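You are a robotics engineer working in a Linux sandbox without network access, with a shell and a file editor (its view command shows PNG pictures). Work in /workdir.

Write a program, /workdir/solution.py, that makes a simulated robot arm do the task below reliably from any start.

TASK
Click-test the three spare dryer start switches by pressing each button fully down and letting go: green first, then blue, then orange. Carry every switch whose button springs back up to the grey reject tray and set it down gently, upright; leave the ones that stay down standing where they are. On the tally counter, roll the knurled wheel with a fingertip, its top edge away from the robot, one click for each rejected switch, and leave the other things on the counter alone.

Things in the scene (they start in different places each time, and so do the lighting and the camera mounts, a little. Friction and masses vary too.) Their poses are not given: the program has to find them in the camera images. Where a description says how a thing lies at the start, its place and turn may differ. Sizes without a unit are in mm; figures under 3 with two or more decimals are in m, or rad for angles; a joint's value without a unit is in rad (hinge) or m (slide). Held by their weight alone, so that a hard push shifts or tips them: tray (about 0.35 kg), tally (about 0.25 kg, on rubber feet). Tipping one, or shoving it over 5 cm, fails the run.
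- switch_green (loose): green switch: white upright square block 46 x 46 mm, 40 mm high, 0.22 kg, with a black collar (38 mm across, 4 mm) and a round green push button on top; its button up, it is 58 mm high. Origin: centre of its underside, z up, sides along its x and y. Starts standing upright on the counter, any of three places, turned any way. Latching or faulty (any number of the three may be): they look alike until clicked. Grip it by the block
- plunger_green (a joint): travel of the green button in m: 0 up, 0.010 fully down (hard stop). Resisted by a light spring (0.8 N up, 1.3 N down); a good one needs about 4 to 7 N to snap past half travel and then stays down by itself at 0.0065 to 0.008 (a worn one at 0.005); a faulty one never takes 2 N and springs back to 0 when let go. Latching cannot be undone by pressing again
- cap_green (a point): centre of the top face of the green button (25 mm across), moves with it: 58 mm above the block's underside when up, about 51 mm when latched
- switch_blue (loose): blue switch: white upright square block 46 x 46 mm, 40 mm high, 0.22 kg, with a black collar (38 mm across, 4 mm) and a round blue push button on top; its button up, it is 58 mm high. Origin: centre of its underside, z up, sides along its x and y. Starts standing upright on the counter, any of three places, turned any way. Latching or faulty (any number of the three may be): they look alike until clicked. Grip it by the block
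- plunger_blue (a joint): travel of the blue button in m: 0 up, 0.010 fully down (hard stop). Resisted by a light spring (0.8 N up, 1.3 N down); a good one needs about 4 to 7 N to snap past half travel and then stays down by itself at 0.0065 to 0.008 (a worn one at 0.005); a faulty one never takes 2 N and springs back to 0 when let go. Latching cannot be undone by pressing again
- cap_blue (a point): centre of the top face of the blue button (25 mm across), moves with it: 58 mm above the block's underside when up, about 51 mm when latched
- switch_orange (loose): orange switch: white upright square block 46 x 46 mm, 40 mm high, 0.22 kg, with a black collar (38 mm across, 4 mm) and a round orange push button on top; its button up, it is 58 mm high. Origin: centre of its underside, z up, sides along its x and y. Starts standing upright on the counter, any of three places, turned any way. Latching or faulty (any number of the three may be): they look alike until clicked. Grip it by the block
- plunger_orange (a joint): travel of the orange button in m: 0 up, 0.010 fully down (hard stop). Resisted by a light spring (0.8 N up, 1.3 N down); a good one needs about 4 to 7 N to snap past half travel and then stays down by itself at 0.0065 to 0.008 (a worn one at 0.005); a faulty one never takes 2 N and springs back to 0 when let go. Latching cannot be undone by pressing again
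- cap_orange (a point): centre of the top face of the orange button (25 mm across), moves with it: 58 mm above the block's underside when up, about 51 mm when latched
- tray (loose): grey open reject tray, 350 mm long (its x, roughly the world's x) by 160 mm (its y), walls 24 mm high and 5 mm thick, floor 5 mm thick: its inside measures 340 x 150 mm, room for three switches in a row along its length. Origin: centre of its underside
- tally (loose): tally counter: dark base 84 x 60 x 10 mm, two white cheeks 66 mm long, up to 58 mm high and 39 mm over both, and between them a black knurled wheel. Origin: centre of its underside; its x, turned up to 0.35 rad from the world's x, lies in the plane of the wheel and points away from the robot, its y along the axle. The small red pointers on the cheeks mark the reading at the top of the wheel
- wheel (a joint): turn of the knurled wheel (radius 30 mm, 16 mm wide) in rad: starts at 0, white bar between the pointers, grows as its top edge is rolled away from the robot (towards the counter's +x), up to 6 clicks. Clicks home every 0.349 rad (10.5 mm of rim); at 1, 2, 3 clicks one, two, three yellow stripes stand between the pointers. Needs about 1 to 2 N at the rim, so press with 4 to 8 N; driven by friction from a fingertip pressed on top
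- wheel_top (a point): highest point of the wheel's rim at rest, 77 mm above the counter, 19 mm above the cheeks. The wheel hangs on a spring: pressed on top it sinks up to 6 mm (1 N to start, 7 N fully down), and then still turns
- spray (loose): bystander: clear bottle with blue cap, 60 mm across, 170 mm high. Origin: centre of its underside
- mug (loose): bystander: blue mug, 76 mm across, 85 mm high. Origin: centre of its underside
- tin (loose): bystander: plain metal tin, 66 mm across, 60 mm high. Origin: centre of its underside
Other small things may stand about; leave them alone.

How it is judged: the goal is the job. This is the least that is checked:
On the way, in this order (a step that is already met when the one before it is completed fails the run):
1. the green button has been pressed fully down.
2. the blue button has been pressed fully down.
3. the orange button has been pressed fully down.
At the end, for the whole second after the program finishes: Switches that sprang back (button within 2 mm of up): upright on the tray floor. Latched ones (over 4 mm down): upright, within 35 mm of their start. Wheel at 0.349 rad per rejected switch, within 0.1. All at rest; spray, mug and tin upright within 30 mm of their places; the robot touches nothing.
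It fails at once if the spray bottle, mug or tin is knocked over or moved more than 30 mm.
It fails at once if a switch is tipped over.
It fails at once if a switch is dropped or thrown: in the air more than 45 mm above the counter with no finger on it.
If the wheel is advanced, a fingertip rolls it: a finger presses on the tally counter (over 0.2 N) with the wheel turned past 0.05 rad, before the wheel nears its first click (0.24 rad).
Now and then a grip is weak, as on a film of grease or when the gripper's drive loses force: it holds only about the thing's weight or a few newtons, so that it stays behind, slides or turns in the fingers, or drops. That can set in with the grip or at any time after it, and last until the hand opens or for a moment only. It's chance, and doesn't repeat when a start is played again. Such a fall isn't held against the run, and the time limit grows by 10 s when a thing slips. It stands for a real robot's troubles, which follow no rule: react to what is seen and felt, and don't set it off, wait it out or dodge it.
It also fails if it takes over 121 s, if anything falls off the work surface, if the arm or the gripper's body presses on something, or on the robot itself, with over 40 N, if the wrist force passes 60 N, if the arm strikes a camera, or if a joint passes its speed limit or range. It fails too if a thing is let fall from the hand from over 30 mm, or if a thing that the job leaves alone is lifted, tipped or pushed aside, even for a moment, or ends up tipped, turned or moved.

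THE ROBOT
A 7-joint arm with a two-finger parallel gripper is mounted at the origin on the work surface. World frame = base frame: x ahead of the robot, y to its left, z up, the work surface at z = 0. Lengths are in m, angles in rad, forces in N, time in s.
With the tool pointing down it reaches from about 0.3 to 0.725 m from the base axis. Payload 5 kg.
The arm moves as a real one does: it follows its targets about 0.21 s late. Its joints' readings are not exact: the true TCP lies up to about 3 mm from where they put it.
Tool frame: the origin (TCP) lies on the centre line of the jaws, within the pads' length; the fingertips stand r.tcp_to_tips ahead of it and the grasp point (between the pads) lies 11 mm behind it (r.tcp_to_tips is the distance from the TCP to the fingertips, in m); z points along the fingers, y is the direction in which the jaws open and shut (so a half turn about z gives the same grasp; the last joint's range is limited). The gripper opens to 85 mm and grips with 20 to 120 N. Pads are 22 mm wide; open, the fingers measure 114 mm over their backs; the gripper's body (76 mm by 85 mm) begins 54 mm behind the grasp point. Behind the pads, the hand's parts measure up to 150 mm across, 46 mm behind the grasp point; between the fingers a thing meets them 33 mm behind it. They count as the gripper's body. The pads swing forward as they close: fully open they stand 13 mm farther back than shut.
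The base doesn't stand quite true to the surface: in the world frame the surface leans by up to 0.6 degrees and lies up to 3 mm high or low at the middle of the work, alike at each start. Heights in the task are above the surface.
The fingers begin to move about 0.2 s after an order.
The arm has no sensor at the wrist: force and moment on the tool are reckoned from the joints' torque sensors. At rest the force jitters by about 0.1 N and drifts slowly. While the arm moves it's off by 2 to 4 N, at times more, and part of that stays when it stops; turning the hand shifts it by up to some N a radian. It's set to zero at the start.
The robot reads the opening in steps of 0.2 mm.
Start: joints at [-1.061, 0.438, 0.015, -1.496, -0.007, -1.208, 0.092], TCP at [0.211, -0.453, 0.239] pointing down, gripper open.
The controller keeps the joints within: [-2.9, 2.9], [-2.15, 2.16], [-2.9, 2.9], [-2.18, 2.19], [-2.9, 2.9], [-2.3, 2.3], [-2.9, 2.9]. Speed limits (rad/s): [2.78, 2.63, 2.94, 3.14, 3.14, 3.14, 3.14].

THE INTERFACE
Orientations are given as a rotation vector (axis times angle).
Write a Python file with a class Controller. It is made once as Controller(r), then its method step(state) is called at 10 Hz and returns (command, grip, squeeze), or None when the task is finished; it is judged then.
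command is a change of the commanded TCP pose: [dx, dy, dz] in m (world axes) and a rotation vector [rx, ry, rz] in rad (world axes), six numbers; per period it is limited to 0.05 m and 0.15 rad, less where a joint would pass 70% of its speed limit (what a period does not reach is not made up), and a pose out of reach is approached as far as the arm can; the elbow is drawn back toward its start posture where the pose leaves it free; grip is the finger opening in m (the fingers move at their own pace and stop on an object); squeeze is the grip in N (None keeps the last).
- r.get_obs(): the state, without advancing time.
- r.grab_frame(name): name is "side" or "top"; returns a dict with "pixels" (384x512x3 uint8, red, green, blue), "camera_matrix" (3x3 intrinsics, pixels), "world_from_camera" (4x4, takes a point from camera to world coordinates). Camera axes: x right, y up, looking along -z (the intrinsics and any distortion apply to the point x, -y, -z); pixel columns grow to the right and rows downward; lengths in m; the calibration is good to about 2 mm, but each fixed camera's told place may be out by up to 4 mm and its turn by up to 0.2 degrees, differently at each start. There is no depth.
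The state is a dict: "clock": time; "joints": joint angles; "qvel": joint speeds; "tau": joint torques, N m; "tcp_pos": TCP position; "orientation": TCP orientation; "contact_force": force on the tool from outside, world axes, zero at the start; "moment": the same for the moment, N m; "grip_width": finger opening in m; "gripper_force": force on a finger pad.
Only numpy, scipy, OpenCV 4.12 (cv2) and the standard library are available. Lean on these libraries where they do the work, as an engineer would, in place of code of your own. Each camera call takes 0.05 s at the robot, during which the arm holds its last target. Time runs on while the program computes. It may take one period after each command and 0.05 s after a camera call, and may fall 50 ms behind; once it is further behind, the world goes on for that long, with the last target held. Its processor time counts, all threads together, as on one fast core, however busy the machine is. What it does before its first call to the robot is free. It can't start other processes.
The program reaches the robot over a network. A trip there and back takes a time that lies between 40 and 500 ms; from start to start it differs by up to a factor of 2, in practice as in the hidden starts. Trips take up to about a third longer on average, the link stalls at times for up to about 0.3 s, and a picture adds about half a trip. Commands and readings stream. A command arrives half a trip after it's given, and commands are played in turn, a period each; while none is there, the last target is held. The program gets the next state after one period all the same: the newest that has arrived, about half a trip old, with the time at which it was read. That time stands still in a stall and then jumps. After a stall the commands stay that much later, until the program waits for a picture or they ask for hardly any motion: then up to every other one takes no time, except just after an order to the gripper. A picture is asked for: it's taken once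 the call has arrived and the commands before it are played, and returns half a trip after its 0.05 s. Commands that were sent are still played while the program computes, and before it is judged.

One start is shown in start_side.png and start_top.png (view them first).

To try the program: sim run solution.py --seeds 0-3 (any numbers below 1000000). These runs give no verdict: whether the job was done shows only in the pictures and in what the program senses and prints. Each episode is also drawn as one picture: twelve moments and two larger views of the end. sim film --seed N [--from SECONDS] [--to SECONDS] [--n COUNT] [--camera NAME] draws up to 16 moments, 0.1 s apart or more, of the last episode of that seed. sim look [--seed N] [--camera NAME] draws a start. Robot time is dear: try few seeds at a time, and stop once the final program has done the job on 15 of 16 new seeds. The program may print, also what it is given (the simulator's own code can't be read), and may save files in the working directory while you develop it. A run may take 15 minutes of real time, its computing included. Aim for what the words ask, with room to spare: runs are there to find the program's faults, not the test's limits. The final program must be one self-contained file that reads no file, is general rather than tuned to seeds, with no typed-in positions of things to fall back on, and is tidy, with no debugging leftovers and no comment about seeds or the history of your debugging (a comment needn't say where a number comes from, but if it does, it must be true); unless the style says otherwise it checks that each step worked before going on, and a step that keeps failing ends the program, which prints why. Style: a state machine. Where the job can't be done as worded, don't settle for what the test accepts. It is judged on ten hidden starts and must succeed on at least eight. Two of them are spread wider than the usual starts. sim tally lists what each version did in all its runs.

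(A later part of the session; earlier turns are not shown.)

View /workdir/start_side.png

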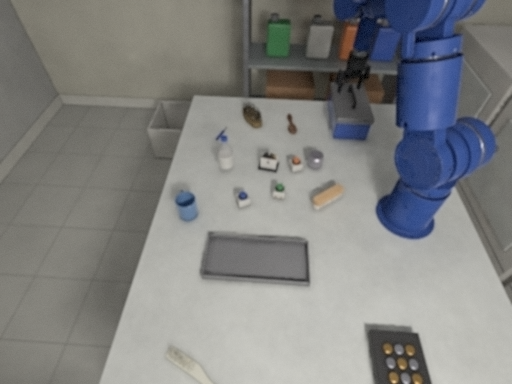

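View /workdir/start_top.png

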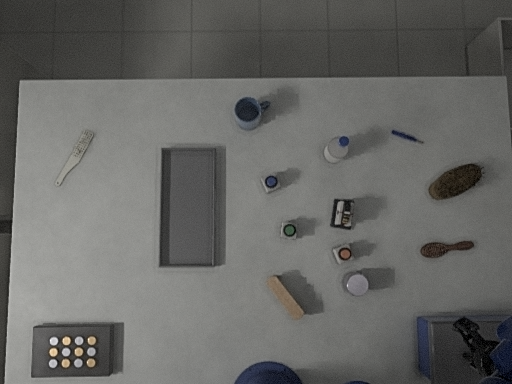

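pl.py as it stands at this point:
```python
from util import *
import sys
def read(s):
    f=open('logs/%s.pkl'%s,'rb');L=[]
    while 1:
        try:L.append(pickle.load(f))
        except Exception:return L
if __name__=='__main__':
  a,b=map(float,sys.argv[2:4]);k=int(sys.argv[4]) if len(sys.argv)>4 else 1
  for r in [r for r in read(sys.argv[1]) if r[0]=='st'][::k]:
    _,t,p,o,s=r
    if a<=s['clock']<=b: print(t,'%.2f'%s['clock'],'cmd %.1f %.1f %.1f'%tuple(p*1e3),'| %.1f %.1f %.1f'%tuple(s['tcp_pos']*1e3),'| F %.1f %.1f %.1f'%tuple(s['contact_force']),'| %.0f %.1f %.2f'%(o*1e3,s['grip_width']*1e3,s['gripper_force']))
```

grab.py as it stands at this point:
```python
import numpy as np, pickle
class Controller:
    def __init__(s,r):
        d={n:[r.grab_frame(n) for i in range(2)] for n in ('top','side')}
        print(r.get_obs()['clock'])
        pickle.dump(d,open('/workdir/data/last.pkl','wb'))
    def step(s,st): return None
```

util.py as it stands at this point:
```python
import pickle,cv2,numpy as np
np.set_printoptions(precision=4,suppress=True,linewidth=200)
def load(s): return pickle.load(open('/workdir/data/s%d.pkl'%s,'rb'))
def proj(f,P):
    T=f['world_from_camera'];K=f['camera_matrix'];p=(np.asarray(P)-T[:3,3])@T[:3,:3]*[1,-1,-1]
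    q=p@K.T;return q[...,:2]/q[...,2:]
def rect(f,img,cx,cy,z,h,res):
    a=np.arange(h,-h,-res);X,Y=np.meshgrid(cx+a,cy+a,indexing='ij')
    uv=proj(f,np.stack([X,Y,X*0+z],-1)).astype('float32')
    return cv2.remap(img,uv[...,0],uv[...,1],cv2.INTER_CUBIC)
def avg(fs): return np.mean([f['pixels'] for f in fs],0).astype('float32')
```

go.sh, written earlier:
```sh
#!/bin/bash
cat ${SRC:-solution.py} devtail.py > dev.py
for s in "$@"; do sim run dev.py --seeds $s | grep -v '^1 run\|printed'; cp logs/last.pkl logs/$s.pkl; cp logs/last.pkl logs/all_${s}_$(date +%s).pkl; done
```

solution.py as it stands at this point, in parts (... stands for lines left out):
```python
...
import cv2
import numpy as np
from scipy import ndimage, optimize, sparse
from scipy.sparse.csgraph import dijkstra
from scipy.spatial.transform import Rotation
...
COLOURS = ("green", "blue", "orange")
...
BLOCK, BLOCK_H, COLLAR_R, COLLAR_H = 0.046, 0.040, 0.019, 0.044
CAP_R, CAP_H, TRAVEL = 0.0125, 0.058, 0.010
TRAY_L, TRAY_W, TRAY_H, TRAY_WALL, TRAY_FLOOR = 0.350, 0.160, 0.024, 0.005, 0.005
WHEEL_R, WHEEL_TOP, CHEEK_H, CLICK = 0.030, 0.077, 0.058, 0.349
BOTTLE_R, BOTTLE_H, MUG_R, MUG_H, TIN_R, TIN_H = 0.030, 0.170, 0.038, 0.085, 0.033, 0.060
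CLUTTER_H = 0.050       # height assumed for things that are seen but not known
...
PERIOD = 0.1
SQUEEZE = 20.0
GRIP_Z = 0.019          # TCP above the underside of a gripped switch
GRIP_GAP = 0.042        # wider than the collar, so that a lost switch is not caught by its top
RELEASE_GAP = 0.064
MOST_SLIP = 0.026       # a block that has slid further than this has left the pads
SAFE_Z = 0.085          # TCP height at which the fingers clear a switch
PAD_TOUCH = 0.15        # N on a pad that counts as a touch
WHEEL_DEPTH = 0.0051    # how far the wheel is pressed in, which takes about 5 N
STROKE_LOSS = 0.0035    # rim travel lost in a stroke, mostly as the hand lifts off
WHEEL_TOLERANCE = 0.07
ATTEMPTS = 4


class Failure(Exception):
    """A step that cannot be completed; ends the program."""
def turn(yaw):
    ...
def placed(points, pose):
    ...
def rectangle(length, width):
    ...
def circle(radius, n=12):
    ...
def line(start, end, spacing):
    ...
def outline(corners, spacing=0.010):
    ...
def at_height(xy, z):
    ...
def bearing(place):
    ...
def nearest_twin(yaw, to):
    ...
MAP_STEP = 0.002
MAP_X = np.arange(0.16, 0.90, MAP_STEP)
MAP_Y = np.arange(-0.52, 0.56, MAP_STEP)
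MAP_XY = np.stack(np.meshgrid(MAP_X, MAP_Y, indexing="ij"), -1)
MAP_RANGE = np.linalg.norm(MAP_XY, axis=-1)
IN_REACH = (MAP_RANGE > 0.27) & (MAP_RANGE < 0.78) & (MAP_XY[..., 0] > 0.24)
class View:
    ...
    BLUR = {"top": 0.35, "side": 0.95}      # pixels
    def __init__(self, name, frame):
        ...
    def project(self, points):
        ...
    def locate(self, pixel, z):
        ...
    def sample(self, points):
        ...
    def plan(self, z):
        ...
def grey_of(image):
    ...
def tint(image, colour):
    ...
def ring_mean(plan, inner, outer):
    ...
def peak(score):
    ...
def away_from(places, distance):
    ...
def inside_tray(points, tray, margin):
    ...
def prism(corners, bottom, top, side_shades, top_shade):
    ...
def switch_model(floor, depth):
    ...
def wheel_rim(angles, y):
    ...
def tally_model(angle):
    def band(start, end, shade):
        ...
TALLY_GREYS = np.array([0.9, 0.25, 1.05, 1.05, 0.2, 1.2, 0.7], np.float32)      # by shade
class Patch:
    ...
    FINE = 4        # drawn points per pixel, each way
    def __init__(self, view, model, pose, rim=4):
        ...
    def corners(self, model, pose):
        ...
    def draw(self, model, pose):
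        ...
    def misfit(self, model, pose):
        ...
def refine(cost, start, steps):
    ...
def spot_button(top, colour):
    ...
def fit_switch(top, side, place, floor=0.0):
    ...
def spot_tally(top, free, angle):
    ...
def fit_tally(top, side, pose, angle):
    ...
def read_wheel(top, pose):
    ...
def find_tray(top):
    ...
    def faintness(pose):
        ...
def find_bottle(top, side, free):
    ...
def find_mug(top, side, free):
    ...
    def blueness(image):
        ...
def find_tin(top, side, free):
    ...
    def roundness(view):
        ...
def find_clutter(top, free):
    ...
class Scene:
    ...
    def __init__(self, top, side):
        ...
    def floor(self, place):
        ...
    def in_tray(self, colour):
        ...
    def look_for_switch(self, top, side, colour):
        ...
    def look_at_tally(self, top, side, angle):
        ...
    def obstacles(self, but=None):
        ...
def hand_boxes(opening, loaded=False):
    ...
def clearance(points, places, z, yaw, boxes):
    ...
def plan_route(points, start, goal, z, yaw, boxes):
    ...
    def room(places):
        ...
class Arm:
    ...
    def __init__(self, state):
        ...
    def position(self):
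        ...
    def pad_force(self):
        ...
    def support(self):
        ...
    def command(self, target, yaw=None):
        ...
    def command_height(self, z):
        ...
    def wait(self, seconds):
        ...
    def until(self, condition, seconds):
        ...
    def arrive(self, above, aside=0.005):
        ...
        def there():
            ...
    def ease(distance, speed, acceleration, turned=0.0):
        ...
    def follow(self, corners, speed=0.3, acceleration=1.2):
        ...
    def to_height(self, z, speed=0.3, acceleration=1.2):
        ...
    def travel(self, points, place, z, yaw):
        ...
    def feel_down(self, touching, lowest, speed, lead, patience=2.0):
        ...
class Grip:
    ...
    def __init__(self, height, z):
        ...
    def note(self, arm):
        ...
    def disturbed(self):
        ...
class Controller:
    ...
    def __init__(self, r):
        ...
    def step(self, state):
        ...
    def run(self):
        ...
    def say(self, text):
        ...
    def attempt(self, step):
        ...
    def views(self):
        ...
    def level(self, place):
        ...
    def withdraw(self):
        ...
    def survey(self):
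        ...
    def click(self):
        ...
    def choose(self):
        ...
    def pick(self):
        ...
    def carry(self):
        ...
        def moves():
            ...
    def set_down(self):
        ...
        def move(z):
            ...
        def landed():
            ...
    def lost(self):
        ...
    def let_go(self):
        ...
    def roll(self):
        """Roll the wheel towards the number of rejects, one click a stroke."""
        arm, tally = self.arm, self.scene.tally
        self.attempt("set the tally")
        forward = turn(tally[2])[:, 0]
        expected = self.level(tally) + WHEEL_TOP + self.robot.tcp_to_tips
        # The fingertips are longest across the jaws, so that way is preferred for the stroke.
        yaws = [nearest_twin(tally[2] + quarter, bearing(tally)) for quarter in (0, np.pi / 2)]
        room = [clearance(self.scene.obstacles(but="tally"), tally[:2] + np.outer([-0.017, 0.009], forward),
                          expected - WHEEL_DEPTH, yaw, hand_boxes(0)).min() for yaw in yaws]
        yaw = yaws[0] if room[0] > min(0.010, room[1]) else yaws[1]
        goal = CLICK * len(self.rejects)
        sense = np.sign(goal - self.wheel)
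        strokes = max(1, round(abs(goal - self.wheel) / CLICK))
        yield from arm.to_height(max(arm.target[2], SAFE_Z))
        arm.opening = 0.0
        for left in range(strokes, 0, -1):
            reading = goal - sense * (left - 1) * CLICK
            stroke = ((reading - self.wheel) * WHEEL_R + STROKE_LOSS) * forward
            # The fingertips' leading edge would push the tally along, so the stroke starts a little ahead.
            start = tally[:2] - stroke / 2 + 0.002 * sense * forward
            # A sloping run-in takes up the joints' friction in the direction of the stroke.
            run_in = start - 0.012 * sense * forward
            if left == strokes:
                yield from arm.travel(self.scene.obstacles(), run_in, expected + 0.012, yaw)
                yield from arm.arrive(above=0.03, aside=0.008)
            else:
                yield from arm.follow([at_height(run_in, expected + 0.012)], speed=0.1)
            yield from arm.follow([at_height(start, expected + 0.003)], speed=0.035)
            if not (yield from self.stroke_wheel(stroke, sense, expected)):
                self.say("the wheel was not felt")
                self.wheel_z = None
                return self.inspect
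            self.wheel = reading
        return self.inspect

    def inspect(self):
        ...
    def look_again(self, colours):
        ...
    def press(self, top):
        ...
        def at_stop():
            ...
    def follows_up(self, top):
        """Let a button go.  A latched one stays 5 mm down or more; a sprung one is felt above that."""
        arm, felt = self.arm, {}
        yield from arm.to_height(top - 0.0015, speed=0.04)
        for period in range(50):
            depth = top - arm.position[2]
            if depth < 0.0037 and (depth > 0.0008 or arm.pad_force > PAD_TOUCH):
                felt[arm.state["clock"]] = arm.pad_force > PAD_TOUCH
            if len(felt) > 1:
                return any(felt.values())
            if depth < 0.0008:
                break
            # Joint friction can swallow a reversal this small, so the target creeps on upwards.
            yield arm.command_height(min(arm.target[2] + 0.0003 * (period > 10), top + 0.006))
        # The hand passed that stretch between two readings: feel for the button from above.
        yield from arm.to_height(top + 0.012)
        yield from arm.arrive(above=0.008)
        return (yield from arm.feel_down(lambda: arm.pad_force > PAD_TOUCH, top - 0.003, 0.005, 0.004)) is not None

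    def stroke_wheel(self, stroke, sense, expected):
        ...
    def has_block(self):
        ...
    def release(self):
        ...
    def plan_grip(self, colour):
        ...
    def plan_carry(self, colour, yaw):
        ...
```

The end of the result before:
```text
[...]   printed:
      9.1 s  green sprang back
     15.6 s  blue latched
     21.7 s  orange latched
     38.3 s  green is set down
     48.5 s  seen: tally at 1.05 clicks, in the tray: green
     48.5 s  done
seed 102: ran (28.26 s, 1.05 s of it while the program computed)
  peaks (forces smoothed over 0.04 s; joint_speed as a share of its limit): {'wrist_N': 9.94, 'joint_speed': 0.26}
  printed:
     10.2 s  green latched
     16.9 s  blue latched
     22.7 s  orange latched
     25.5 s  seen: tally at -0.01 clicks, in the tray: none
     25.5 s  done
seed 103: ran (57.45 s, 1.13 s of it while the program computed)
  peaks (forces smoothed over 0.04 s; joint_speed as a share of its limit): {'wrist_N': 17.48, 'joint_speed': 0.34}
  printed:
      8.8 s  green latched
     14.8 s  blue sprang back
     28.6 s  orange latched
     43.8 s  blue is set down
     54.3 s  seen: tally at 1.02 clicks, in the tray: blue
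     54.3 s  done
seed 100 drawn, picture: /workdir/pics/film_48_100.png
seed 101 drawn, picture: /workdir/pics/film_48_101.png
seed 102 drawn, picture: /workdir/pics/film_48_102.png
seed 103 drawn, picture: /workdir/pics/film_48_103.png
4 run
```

```bash
cd /workdir; sim film --seed 103 --from 15 --to 30 --n 16; cat > t7.py <<'E'
from pl import *
from solution import *
# button drop seen by the side camera, before -> after, for switches left on the counter
for s in (2,4,6,10,12,13,15,16,17,21,22,24):
    P=[r for r in read(s) if r[0]=='pic'];v=[(View('top',P[i][2]),View('side',P[i+1][2])) for i in (0,2)];out=[]
    for c in COLOURS:
        f=[fit_switch(t,sd,spot_button(t,c)) for t,sd in v];d=[]
        mv=np.linalg.norm(f[0][0][:2]-f[1][0][:2])
        if mv>.035: continue
        for (t,sd),(p,q) in zip(v,f):
            pose=[*(f[0][1]+p[:2]-f[0][0][:2]),f[0][0][2]];pa=Patch(sd,sum(switch_model(0,0),[]),pose)
            ds=np.arange(-.004,.012,.0005);d.append(ds[np.argmin([pa.misfit(sum(switch_model(0,x),[]),pose) for x in ds])])
        out.append('%s drop %.1f moved %.1f'%(c,(d[1]-d[0])*1e3,mv*1e3))
    print(s,out)
E
python3 t7.py; ls -t pics | head -1
```

View /workdir/pics/film_48_103.png

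```text
picture: /workdir/pics/part_1_103.png
2 ['orange drop 1.0 moved 3.8']
4 ['blue drop 0.0 moved 4.1']
6 ['green drop 4.0 moved 4.0']
10 ['blue drop 0.0 moved 1.2', 'orange drop 2.5 moved 3.8']
12 ['green drop 0.0 moved 5.1', 'blue drop 0.5 moved 3.6']
13 ['orange drop 1.5 moved 0.6']
15 ['green drop 2.0 moved 3.1', 'blue drop 2.0 moved 3.3', 'orange drop 6.0 moved 2.0']
16 ['green drop 0.5 moved 0.8', 'blue drop 3.0 moved 0.4', 'orange drop 3.0 moved 8.8']
17 ['green drop -0.5 moved 1.0']
21 ['green drop 4.5 moved 1.1', 'blue drop 0.0 moved 1.0', 'orange drop 4.5 moved 0.7']
22 ['blue drop 0.5 moved 4.4']
24 ['blue drop 5.0 moved 2.9']
part_1_103.png
```

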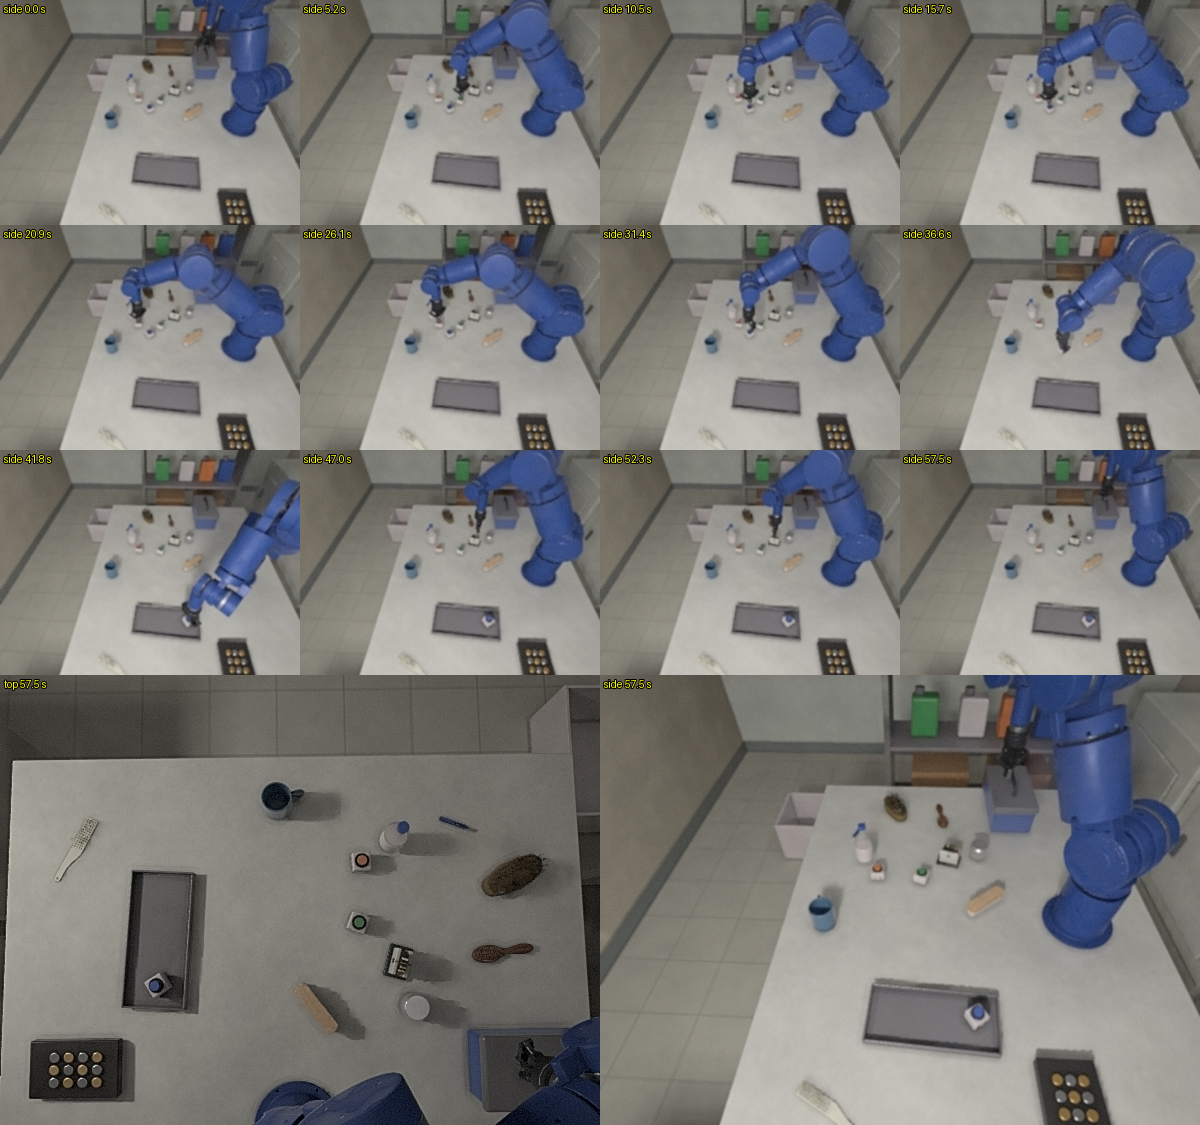

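```bash
cd /workdir; ./go.sh 103; python3 pl.py 103 16 29 3 | grep click; cat > t7.py <<'E'
from pl import *
from solution import *
for s in (2,4,6,10,12,13,15,16,17,21,22,24,103):
    L=read(s);P=[r for r in L if r[0]=='pic'];v=[(View('top',P[i][2]),View('side',P[i+1][2])) for i in (0,2)];out=[]
    R=[r for r in L if r[0]=='st' and r[1]=='click']
    for c in COLOURS:
        f=[spot_button(t,c) for t,sd in v]
        S=[r[4] for r in R if np.linalg.norm(r[4]['tcp_pos'][:2]-f[0])<.015];z=np.array([x['tcp_pos'][2] for x in S]);F=np.array([x['gripper_force'] for x in S])
        k=z.argmin();snap=2*F[:k][z[:k]>z[k]+.003].max();a=[]
        for (t,sd),p in zip(v,f):
            u=sd.project(at_height(p,.05)).round().astype(int);a.append(np.clip(tint(sd.image[u[1]-7:u[1]+8,u[0]-7:u[0]+8],c)-.03,0,None).sum())
        out.append('%s snap %.1f N %s'%(c,snap,'area x%.2f'%(a[1]/a[0]) if np.linalg.norm(f[0]-f[1])<.035 else 'carried'))
    print(s,out)
E
python3 t7.py
```

```text
seed 103: ran (59.07 s, 1.47 s of it while the program computed)
  peaks (forces smoothed over 0.04 s; joint_speed as a share of its limit): {'wrist_N': 16.44, 'joint_speed': 0.34}
      9.0 s  green latched
     14.8 s  blue sprang back
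     30.1 s  orange latched
     45.8 s  blue is set down
     55.9 s  seen: tally at 1.05 clicks, in the tray: blue
     55.9 s  done
seed 103 drawn, picture: /workdir/pics/film_49_103.png
click 16.13 cmd 659.7 -168.6 74.6 | 615.2 -110.7 92.9 | F -0.5 -0.1 -1.0 | 0 0.0 0.00
click 16.44 cmd 659.7 -168.6 71.0 | 653.5 -157.0 90.9 | F 0.7 0.4 -1.3 | 0 0.0 0.00
click 16.76 cmd 659.7 -168.6 71.0 | 658.2 -168.3 79.8 | F 1.0 -0.0 -0.6 | 0 0.0 0.00
click 17.02 cmd 659.7 -168.6 68.6 | 658.4 -168.2 72.2 | F -0.8 -0.6 -1.3 | 0 0.0 0.00
click 17.36 cmd 659.7 -168.6 66.2 | 660.2 -168.4 71.8 | F 0.4 0.5 -0.9 | 0 0.0 0.00
click 17.63 cmd 659.7 -168.6 63.8 | 660.8 -168.4 70.0 | F -1.2 0.0 -0.2 | 0 0.0 0.00
click 17.92 cmd 659.7 -168.6 61.4 | 661.3 -169.2 68.2 | F -0.5 1.8 -0.3 | 0 0.0 0.00
click 18.15 cmd 659.7 -168.6 59.0 | 661.2 -170.6 66.7 | F 0.7 0.4 -1.0 | 0 0.0 0.00
click 18.53 cmd 659.7 -168.6 57.0 | 659.9 -170.2 62.9 | F 0.3 -1.5 3.7 | 0 -0.0 1.56
click 18.85 cmd 659.7 -168.6 55.3 | 660.0 -169.3 61.3 | F -0.2 -0.0 1.5 | 0 0.0 0.00
click 19.16 cmd 659.7 -168.6 55.3 | 659.9 -168.4 58.0 | F -0.1 0.6 1.1 | 0 -0.0 0.46
click 19.44 cmd 659.7 -168.6 55.3 | 659.8 -169.1 56.1 | F -0.4 0.7 1.1 | 0 0.0 0.57
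click 19.68 cmd 659.7 -168.6 55.3 | 659.8 -169.1 55.9 | F -0.6 0.3 0.5 | 0 0.0 0.57
click 20.04 cmd 659.7 -168.6 55.3 | 659.8 -168.9 55.9 | F 0.0 -1.4 0.7 | 0 -0.0 0.57
click 20.36 cmd 659.7 -168.6 54.7 | 659.7 -169.2 56.0 | F 0.5 -1.6 -0.0 | 0 0.0 0.57
click 20.62 cmd 659.7 -168.6 54.7 | 659.7 -169.1 56.0 | F 0.4 -1.9 -0.2 | 0 -0.0 0.57
click 20.95 cmd 659.7 -168.6 59.2 | 659.6 -169.0 55.2 | F -1.4 1.0 12.9 | 0 0.0 6.86
click 21.25 cmd 659.7 -168.6 63.7 | 659.6 -169.0 55.2 | F -1.2 0.9 12.9 | 0 0.0 6.88
click 21.54 cmd 659.7 -168.6 63.7 | 659.6 -168.9 55.2 | F -1.2 -2.6 12.7 | 0 0.0 6.96
click 21.84 cmd 659.7 -168.6 63.7 | 658.6 -168.5 55.2 | F 2.2 -2.2 13.6 | 0 0.0 7.13
click 22.14 cmd 659.7 -168.6 63.7 | 658.3 -168.4 55.1 | F 1.6 -1.8 13.7 | 0 0.0 7.22
click 22.43 cmd 659.7 -168.6 64.3 | 658.3 -168.4 55.2 | F 1.2 -2.0 13.7 | 0 0.0 7.24
click 22.75 cmd 659.7 -168.6 65.2 | 658.3 -168.4 55.2 | F 1.3 -2.1 13.8 | 0 0.0 7.24
click 23.02 cmd 659.7 -168.6 66.1 | 658.1 -168.3 55.3 | F 1.0 -1.7 9.3 | 0 0.0 5.15
click 23.34 cmd 659.7 -168.6 67.0 | 657.0 -168.0 55.9 | F -0.0 -0.7 0.1 | 0 0.0 0.54
click 23.59 cmd 659.7 -168.6 67.9 | 659.0 -169.1 63.9 | F 0.3 0.1 -0.8 | 0 0.0 0.00
click 23.96 cmd 659.7 -168.6 77.2 | 659.4 -169.5 67.1 | F -1.3 0.9 -1.1 | 0 0.0 0.00
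click 24.25 cmd 659.7 -168.6 77.2 | 659.3 -169.7 68.8 | F -2.1 1.2 -1.9 | 0 0.0 0.00
click 24.56 cmd 659.7 -168.6 75.7 | 660.4 -168.6 76.9 | F -1.1 -1.0 -1.0 | 0 0.0 0.00
click 24.85 cmd 659.7 -168.6 74.2 | 660.0 -168.4 77.8 | F -0.4 -0.8 -1.5 | 0 0.0 0.00
click 25.15 cmd 659.7 -168.6 73.8 | 660.0 -168.4 77.8 | F -0.4 -0.8 -1.4 | 0 0.0 0.00
click 25.44 cmd 659.7 -168.6 73.8 | 660.0 -168.4 77.8 | F -0.4 -0.8 -1.5 | 0 0.0 0.00
click 25.75 cmd 659.7 -168.6 73.4 | 661.3 -169.4 77.4 | F 0.4 0.8 -0.5 | 0 0.0 0.00
click 26.03 cmd 659.7 -168.6 72.1 | 660.5 -168.8 74.8 | F -0.4 1.8 -0.2 | 0 0.0 0.00
click 26.35 cmd 659.7 -168.6 70.6 | 660.0 -168.7 74.3 | F -0.3 1.1 -0.7 | 0 0.0 0.00
click 26.59 cmd 659.7 -168.6 69.2 | 659.9 -168.5 73.0 | F -0.5 -0.3 -0.3 | 0 0.0 0.00
click 26.93 cmd 659.7 -168.6 67.7 | 659.9 -168.3 71.3 | F -1.1 0.2 -1.2 | 0 0.0 0.00
click 27.26 cmd 659.7 -168.6 66.2 | 660.0 -168.1 69.7 | F -0.6 1.1 -2.0 | 0 0.0 0.00
click 27.48 cmd 659.7 -168.6 64.7 | 660.1 -168.0 68.6 | F 0.1 1.1 -1.8 | 0 0.0 0.00
click 27.84 cmd 659.7 -168.6 63.2 | 659.7 -169.3 66.9 | F -0.3 0.3 -0.6 | 0 0.0 0.00
click 28.10 cmd 659.7 -168.6 62.2 | 659.6 -169.6 65.7 | F 0.2 -0.0 -0.6 | 0 0.0 0.00
click 28.42 cmd 659.7 -168.6 62.2 | 659.7 -169.4 64.1 | F -0.0 0.0 -0.9 | 0 0.0 0.00
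click 28.73 cmd 659.7 -168.6 62.2 | 659.8 -168.9 62.8 | F 0.7 -1.2 -0.6 | 0 0.0 0.00
click 29.00 cmd 659.7 -168.6 62.2 | 660.0 -168.6 62.8 | F 0.8 -1.5 -0.1 | 0 0.0 0.00
2 ['green snap 1.0 N carried', 'blue snap 1.0 N carried', 'orange snap 8.8 N area x0.76']
4 ['green snap 1.0 N carried', 'blue snap 11.1 N area x0.75', 'orange snap 1.0 N carried']
6 ['green snap 4.4 N area x0.75', 'blue snap 1.0 N carried', 'orange snap 1.0 N carried']
10 ['green snap 1.0 N carried', 'blue snap 6.8 N area x0.77', 'orange snap 8.6 N area x0.80']
12 ['green snap 4.3 N area x0.75', 'blue snap 6.8 N area x0.88', 'orange snap 1.1 N carried']
13 ['green snap 1.0 N carried', 'blue snap 1.0 N carried', 'orange snap 6.4 N area x0.79']
15 ['green snap 4.3 N area x0.76', 'blue snap 4.6 N area x0.84', 'orange snap 7.7 N area x0.89']
16 ['green snap 1.1 N area x0.93', 'blue snap 5.2 N area x0.79', 'orange snap 1.0 N area x1.03']
17 ['green snap 10.0 N area x0.92', 'blue snap 1.0 N carried', 'orange snap 1.1 N carried']
21 ['green snap 1.5 N area x0.76', 'blue snap 1.1 N area x1.01', 'orange snap 6.9 N area x0.88']
22 ['green snap 1.0 N carried', 'blue snap 1.1 N area x0.96', 'orange snap 1.0 N carried']
24 ['green snap 1.0 N carried', 'blue snap 6.6 N area x0.76', 'orange snap 1.0 N carried']
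103 ['green snap 8.6 N area x0.66', 'blue snap 1.1 N carried', 'orange snap 6.7 N area x0.76']
```

```bash
cd /workdir; sim run solution.py --seeds 104-109
```

```text
seed 104: ran (66.67 s, 1.37 s of it while the program computed)
  peaks (forces smoothed over 0.04 s; joint_speed as a share of its limit): {'wrist_N': 30.12, 'joint_speed': 0.37}
  printed:
     10.4 s  green sprang back
     17.0 s  blue latched
     23.1 s  orange sprang back
     37.0 s  green is set down
     50.0 s  orange is set down
     63.8 s  seen: tally at 2.12 clicks, in the tray: green, orange
     63.8 s  done
seed 105: ran (101.69 s, 2.48 s of it while the program computed)
  peaks (forces smoothed over 0.04 s; joint_speed as a share of its limit): {'wrist_N': 24.46, 'joint_speed': 0.35}
  printed:
      8.9 s  green sprang back
     14.8 s  blue sprang back
     20.5 s  orange sprang back
     33.7 s  blue is set down
     47.5 s  green is set down
     62.9 s  orange is set down
     82.9 s  seen: tally at 3.27 clicks, in the tray: green, blue, orange
     91.0 s  seen: tally at 3.22 clicks, in the tray: green, blue, orange
     99.3 s  seen: tally at 3.18 clicks, in the tray: green, blue, orange
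     99.3 s  done
seed 106: ran (77.04 s, 1.84 s of it while the program computed)
  peaks (forces smoothed over 0.04 s; joint_speed as a share of its limit): {'wrist_N': 17.82, 'joint_speed': 0.37}
  printed:
      9.2 s  green latched
     15.3 s  blue sprang back
     22.3 s  orange sprang back
     35.8 s  blue is set down
     50.1 s  orange is set down
     64.9 s  seen: tally at 2.55 clicks, in the tray: blue, orange
     74.0 s  seen: tally at 1.99 clicks, in the tray: blue, orange
     74.0 s  done
seed 107: ran (48.38 s, 1.35 s of it while the program computed)
  peaks (forces smoothed over 0.04 s; joint_speed as a share of its limit): {'wrist_N': 24.26, 'joint_speed': 0.39}
  printed:
      9.5 s  green latched
     15.5 s  blue latched
     22.0 s  orange sprang back
     35.1 s  orange is set down
     45.4 s  seen: tally at 0.82 clicks, in the tray: orange
     45.4 s  done
seed 108: ran (24.73 s, 1.39 s of it while the program computed)
  peaks (forces smoothed over 0.04 s; joint_speed as a share of its limit): {'wrist_N': 10.67, 'joint_speed': 0.33}
  printed:
      8.2 s  green latched
     14.0 s  blue latched
     19.6 s  orange latched
     22.2 s  seen: tally at -0.01 clicks, in the tray: none
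     22.2 s  done
seed 109: ran (44.53 s, 1.4 s of it while the program computed)
  peaks (forces smoothed over 0.04 s; joint_speed as a share of its limit): {'wrist_N': 12.21, 'joint_speed': 0.33}
  printed:
      8.8 s  green latched
     14.5 s  blue sprang back
     20.3 s  orange latched
     31.9 s  blue is set down
     41.6 s  seen: tally at 0.89 clicks, in the tray: blue
     41.6 s  done
seed 104 drawn, picture: /workdir/pics/film_55_104.png
seed 105 drawn, picture: /workdir/pics/film_55_105.png
seed 106 drawn, picture: /workdir/pics/film_55_106.png
seed 107 drawn, picture: /workdir/pics/film_55_107.png
seed 108 drawn, picture: /workdir/pics/film_55_108.png
seed 109 drawn, picture: /workdir/pics/film_55_109.png
6 run
```

```bash
cd /workdir; cp solution.py v_prev.py; python3 - <<'E'
s=open('solution.py').read()
def rep(a,b):
    global s
    assert s.count(a)==1,a
    s=s.replace(a,b)
rep("STROKE_LOSS = 0.0035    # rim travel lost in a stroke, mostly as the hand lifts off","FORWARD_LOSS = 0.0033   # rim travel lost in a stroke; the hand draws back as it lifts off,\nBACKWARD_LOSS = 0.0012  # so less is lost when rolling back")
rep("((reading - self.wheel) * WHEEL_R + STROKE_LOSS) * forward","((reading - self.wheel) * WHEEL_R + (FORWARD_LOSS if sense > 0 else -BACKWARD_LOSS)) * forward")
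rep('''            if len(felt) > 1:
''','''            if len(felt) > 1 or (felt and depth < 0.0008):
''')
open('solution.py','w').write(s)
E
cp solution.py exp2.py; cat >> exp2.py <<'E'
_C=Controller;ATTEMPTS=20
class Controller(_C):
    def survey(self):
        yield from _C.survey(self)
        self.levels[(0.5,0)]=-0.001
        for want in (.349,.09,-.09,-.09,.18,-.18,-.349):
            w=self.wheel;self.wheel=-want
            yield from self.roll();self.wheel=w+want
            yield from self.inspect();print('asked %.2f got %.3f now %.3f'%(want,self.wheel-w,self.wheel))
E
SRC=exp2.py ./go.sh 105 | grep -v seen
```

```text
seed 105: ran (64.04 s, 4.77 s of it while the program computed)
  peaks (forces smoothed over 0.04 s; joint_speed as a share of its limit): {'wrist_N': 21.64, 'joint_speed': 0.21}
    asked 0.35 got 0.390 now 0.390
    asked 0.09 got 0.270 now 0.660
    asked -0.09 got -0.040 now 0.620
    asked -0.09 got 0.000 now 0.620
    asked 0.18 got 0.340 now 0.960
    asked -0.18 got -0.195 now 0.765
    asked -0.35 got -0.405 now 0.360
seed 105 drawn, picture: /workdir/pics/film_56_105.png
```

```bash
cd /workdir; sim run solution.py --seeds 200-207 | grep -v printed
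```

```text
seed 200: ran (94.46 s, 1.31 s of it while the program computed)
  peaks (forces smoothed over 0.04 s; joint_speed as a share of its limit): {'wrist_N': 24.17, 'joint_speed': 0.33}
      8.6 s  green sprang back
     14.8 s  blue sprang back
     21.5 s  orange sprang back
     34.8 s  green is set down
     49.5 s  orange is set down
     64.4 s  blue is set down
     82.6 s  seen: tally at 3.21 clicks, in the tray: green, blue, orange
     91.5 s  seen: tally at 2.85 clicks, in the tray: green, blue, orange
     91.5 s  done
seed 201: ran (48.88 s, 1.32 s of it while the program computed)
  peaks (forces smoothed over 0.04 s; joint_speed as a share of its limit): {'wrist_N': 20.14, 'joint_speed': 0.36}
     11.5 s  green latched
     17.7 s  blue latched
     23.2 s  orange sprang back
     36.3 s  orange is set down
     46.3 s  seen: tally at 0.97 clicks, in the tray: orange
     46.3 s  done
seed 202: ran (67.34 s, 0.91 s of it while the program computed)
  peaks (forces smoothed over 0.04 s; joint_speed as a share of its limit): {'wrist_N': 25.12, 'joint_speed': 0.35}
      9.5 s  green latched
     16.4 s  blue sprang back
     23.8 s  orange sprang back
     36.4 s  orange is set down
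     50.1 s  blue is set down
     64.4 s  seen: tally at 1.91 clicks, in the tray: blue, orange
     64.4 s  done
seed 203: ran (54.06 s, 0.85 s of it while the program computed)
  peaks (forces smoothed over 0.04 s; joint_speed as a share of its limit): {'wrist_N': 20.57, 'joint_speed': 0.38}
      9.4 s  green sprang back
     16.5 s  blue latched
     23.1 s  orange latched
     40.4 s  green is set down
     51.2 s  seen: tally at 0.95 clicks, in the tray: green
     51.2 s  done
seed 204: ran (81.39 s, 0.9 s of it while the program computed)
  peaks (forces smoothed over 0.04 s; joint_speed as a share of its limit): {'wrist_N': 23.86, 'joint_speed': 0.32}
      8.7 s  green sprang back
     14.4 s  blue sprang back
     20.1 s  orange sprang back
     33.5 s  blue is set down
     46.7 s  green is set down
     60.7 s  orange is set down
     78.8 s  seen: tally at 3.01 clicks, in the tray: green, blue, orange
     78.8 s  done
seed 205: ran (54.18 s, 0.62 s of it while the program computed)
  peaks (forces smoothed over 0.04 s; joint_speed as a share of its limit): {'wrist_N': 26.64, 'joint_speed': 0.34}
      9.9 s  green sprang back
     15.9 s  blue sprang back
     23.8 s  orange sprang back
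     37.1 s  blue is set down
     51.7 s  green is set down
     51.7 s  stopping: there is no room for the fingers round the orange switch
seed 206: ran (25.9 s, 0.91 s of it while the program computed)
  peaks (forces smoothed over 0.04 s; joint_speed as a share of its limit): {'wrist_N': 8.57, 'joint_speed': 0.31}
      8.9 s  green latched
     14.8 s  blue latched
     20.7 s  orange latched
     23.3 s  seen: tally at 0.03 clicks, in the tray: none
     23.3 s  done
seed 207: ran (83.5 s, 1.21 s of it while the program computed)
  peaks (forces smoothed over 0.04 s; joint_speed as a share of its limit): {'wrist_N': 27.15, 'joint_speed': 0.33}
      9.8 s  green sprang back
     15.6 s  blue sprang back
     22.6 s  orange sprang back
     34.5 s  orange is set down
     48.0 s  blue is set down
     61.9 s  green is set down
     80.7 s  seen: tally at 2.85 clicks, in the tray: green, blue, orange
     80.7 s  done
seed 200 drawn, picture: /workdir/pics/film_64_200.png
seed 201 drawn, picture: /workdir/pics/film_64_201.png
seed 202 drawn, picture: /workdir/pics/film_64_202.png
seed 203 drawn, picture: /workdir/pics/film_64_203.png
seed 204 drawn, picture: /workdir/pics/film_64_204.png
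seed 205 drawn, picture: /workdir/pics/film_64_205.png
seed 206 drawn, picture: /workdir/pics/film_64_206.png
seed 207 drawn, picture: /workdir/pics/film_64_207.png
8 run
```

View /workdir/pics/film_64_205.png

```bash
cd /workdir; sim run grab.py --seeds 205 | head -1; mv data/last.pkl data/s205.pkl; python3 - <<'E'
from util import *
from solution import *
d=load(205);top=View('top',d['top'][0]);side=View('side',d['side'][0]);sc=Scene(top,side);p=sc.switches['orange'];P=sc.obstacles('orange');print(p)
N=P[np.linalg.norm(P[:,:2]-p[:2],axis=1)<.1];print(np.c_[N[:,:2]-p[:2],N[:,2]])
for q in (0,np.pi/2): print([clearance(P,p[:2],GRIP_Z,p[2]+q,[b]) for b in hand_boxes(.066)])
im=cv2.resize(np.clip(top.image*170,0,255).astype('uint8')[...,::-1],None,fx=4,fy=4,interpolation=cv2.INTER_CUBIC)
for u in (top.project(sc.obstacles()-sc.shift)+.5)*4: cv2.circle(im,tuple(map(int,u)),2,(0,0,255),-1)
cv2.imwrite('pics/m.png',im[200:1300,400:1800])
E
```

View /workdir/pics/m.png

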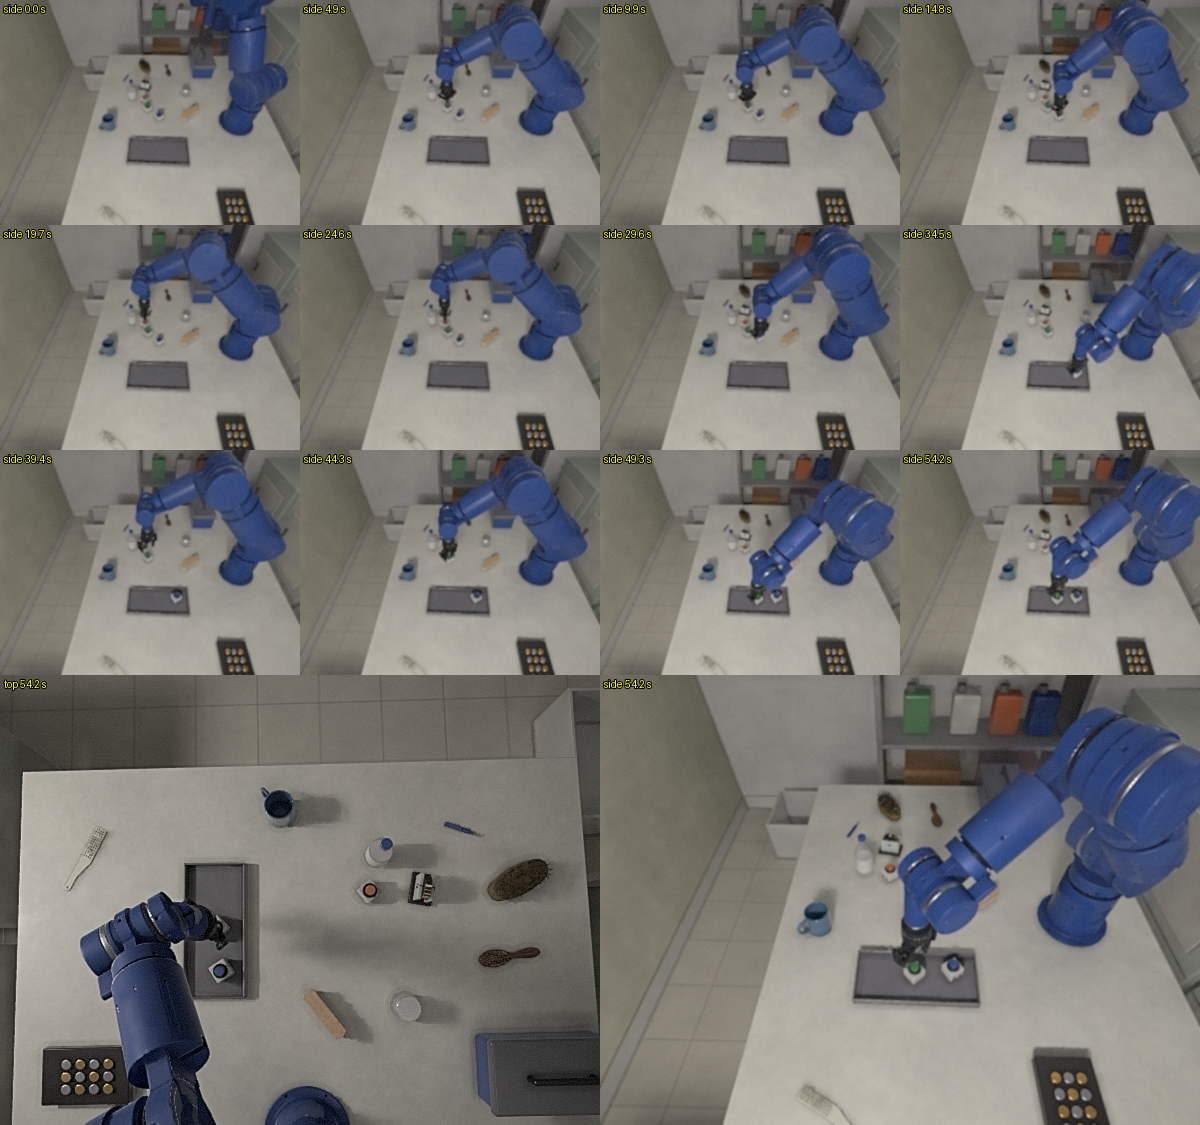

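```text
seed 205: ran (3.64 s)
[ 0.5972 -0.1734  0.6956]
[[ 0.0997  0.0066  0.145 ]
 [ 0.0904  0.0081  0.145 ]
 [ 0.0811  0.0066  0.145 ]
 [ 0.0728  0.0023  0.145 ]
 [ 0.0661 -0.0043  0.145 ]
 [ 0.0619 -0.0127  0.145 ]
 [ 0.0604 -0.0219  0.145 ]
 [ 0.0619 -0.0312  0.145 ]
 [ 0.0661 -0.0396  0.145 ]
 [ 0.0728 -0.0462  0.145 ]
 [ 0.0811 -0.0505  0.145 ]
 [ 0.0994 -0.0063  0.17  ]
 [ 0.0904 -0.0039  0.17  ]
 [ 0.0814 -0.0063  0.17  ]
 [ 0.0748 -0.0129  0.17  ]
 [ 0.0724 -0.0219  0.17  ]
 [ 0.0748 -0.0309  0.17  ]
 [ 0.0814 -0.0375  0.17  ]
 [ 0.0904 -0.0399  0.17  ]
 [ 0.0007  0.0936  0.044 ]
 [ 0.0067  0.0866  0.044 ]
 [ 0.0128  0.0796  0.044 ]
 [-0.0281  0.0566  0.044 ]
 [-0.0341  0.0635  0.044 ]
 [-0.0401  0.0705  0.044 ]
 [-0.0461  0.0775  0.044 ]
 [-0.0521  0.0844  0.044 ]
 [ 0.0058  0.0736  0.044 ]
 [-0.0012  0.0676  0.044 ]
 [-0.0081  0.0616  0.044 ]
 [-0.0151  0.0556  0.044 ]
 [-0.0221  0.0496  0.044 ]
 [-0.0072  0.082   0.058 ]
 [-0.0108  0.0909  0.058 ]
 [-0.0197  0.0945  0.058 ]
 [-0.0285  0.0909  0.058 ]
 [-0.0322  0.082   0.058 ]
 [-0.0285  0.0732  0.058 ]
 [-0.0197  0.0695  0.058 ]
 [-0.0108  0.0732  0.058 ]]
[array([0.0055]), array([0.003]), array([0.0064]), array([0.0064]), array([0.])]
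[array([0.0337]), array([0.0258]), array([0.0258]), array([0.0076]), array([0.])]
```

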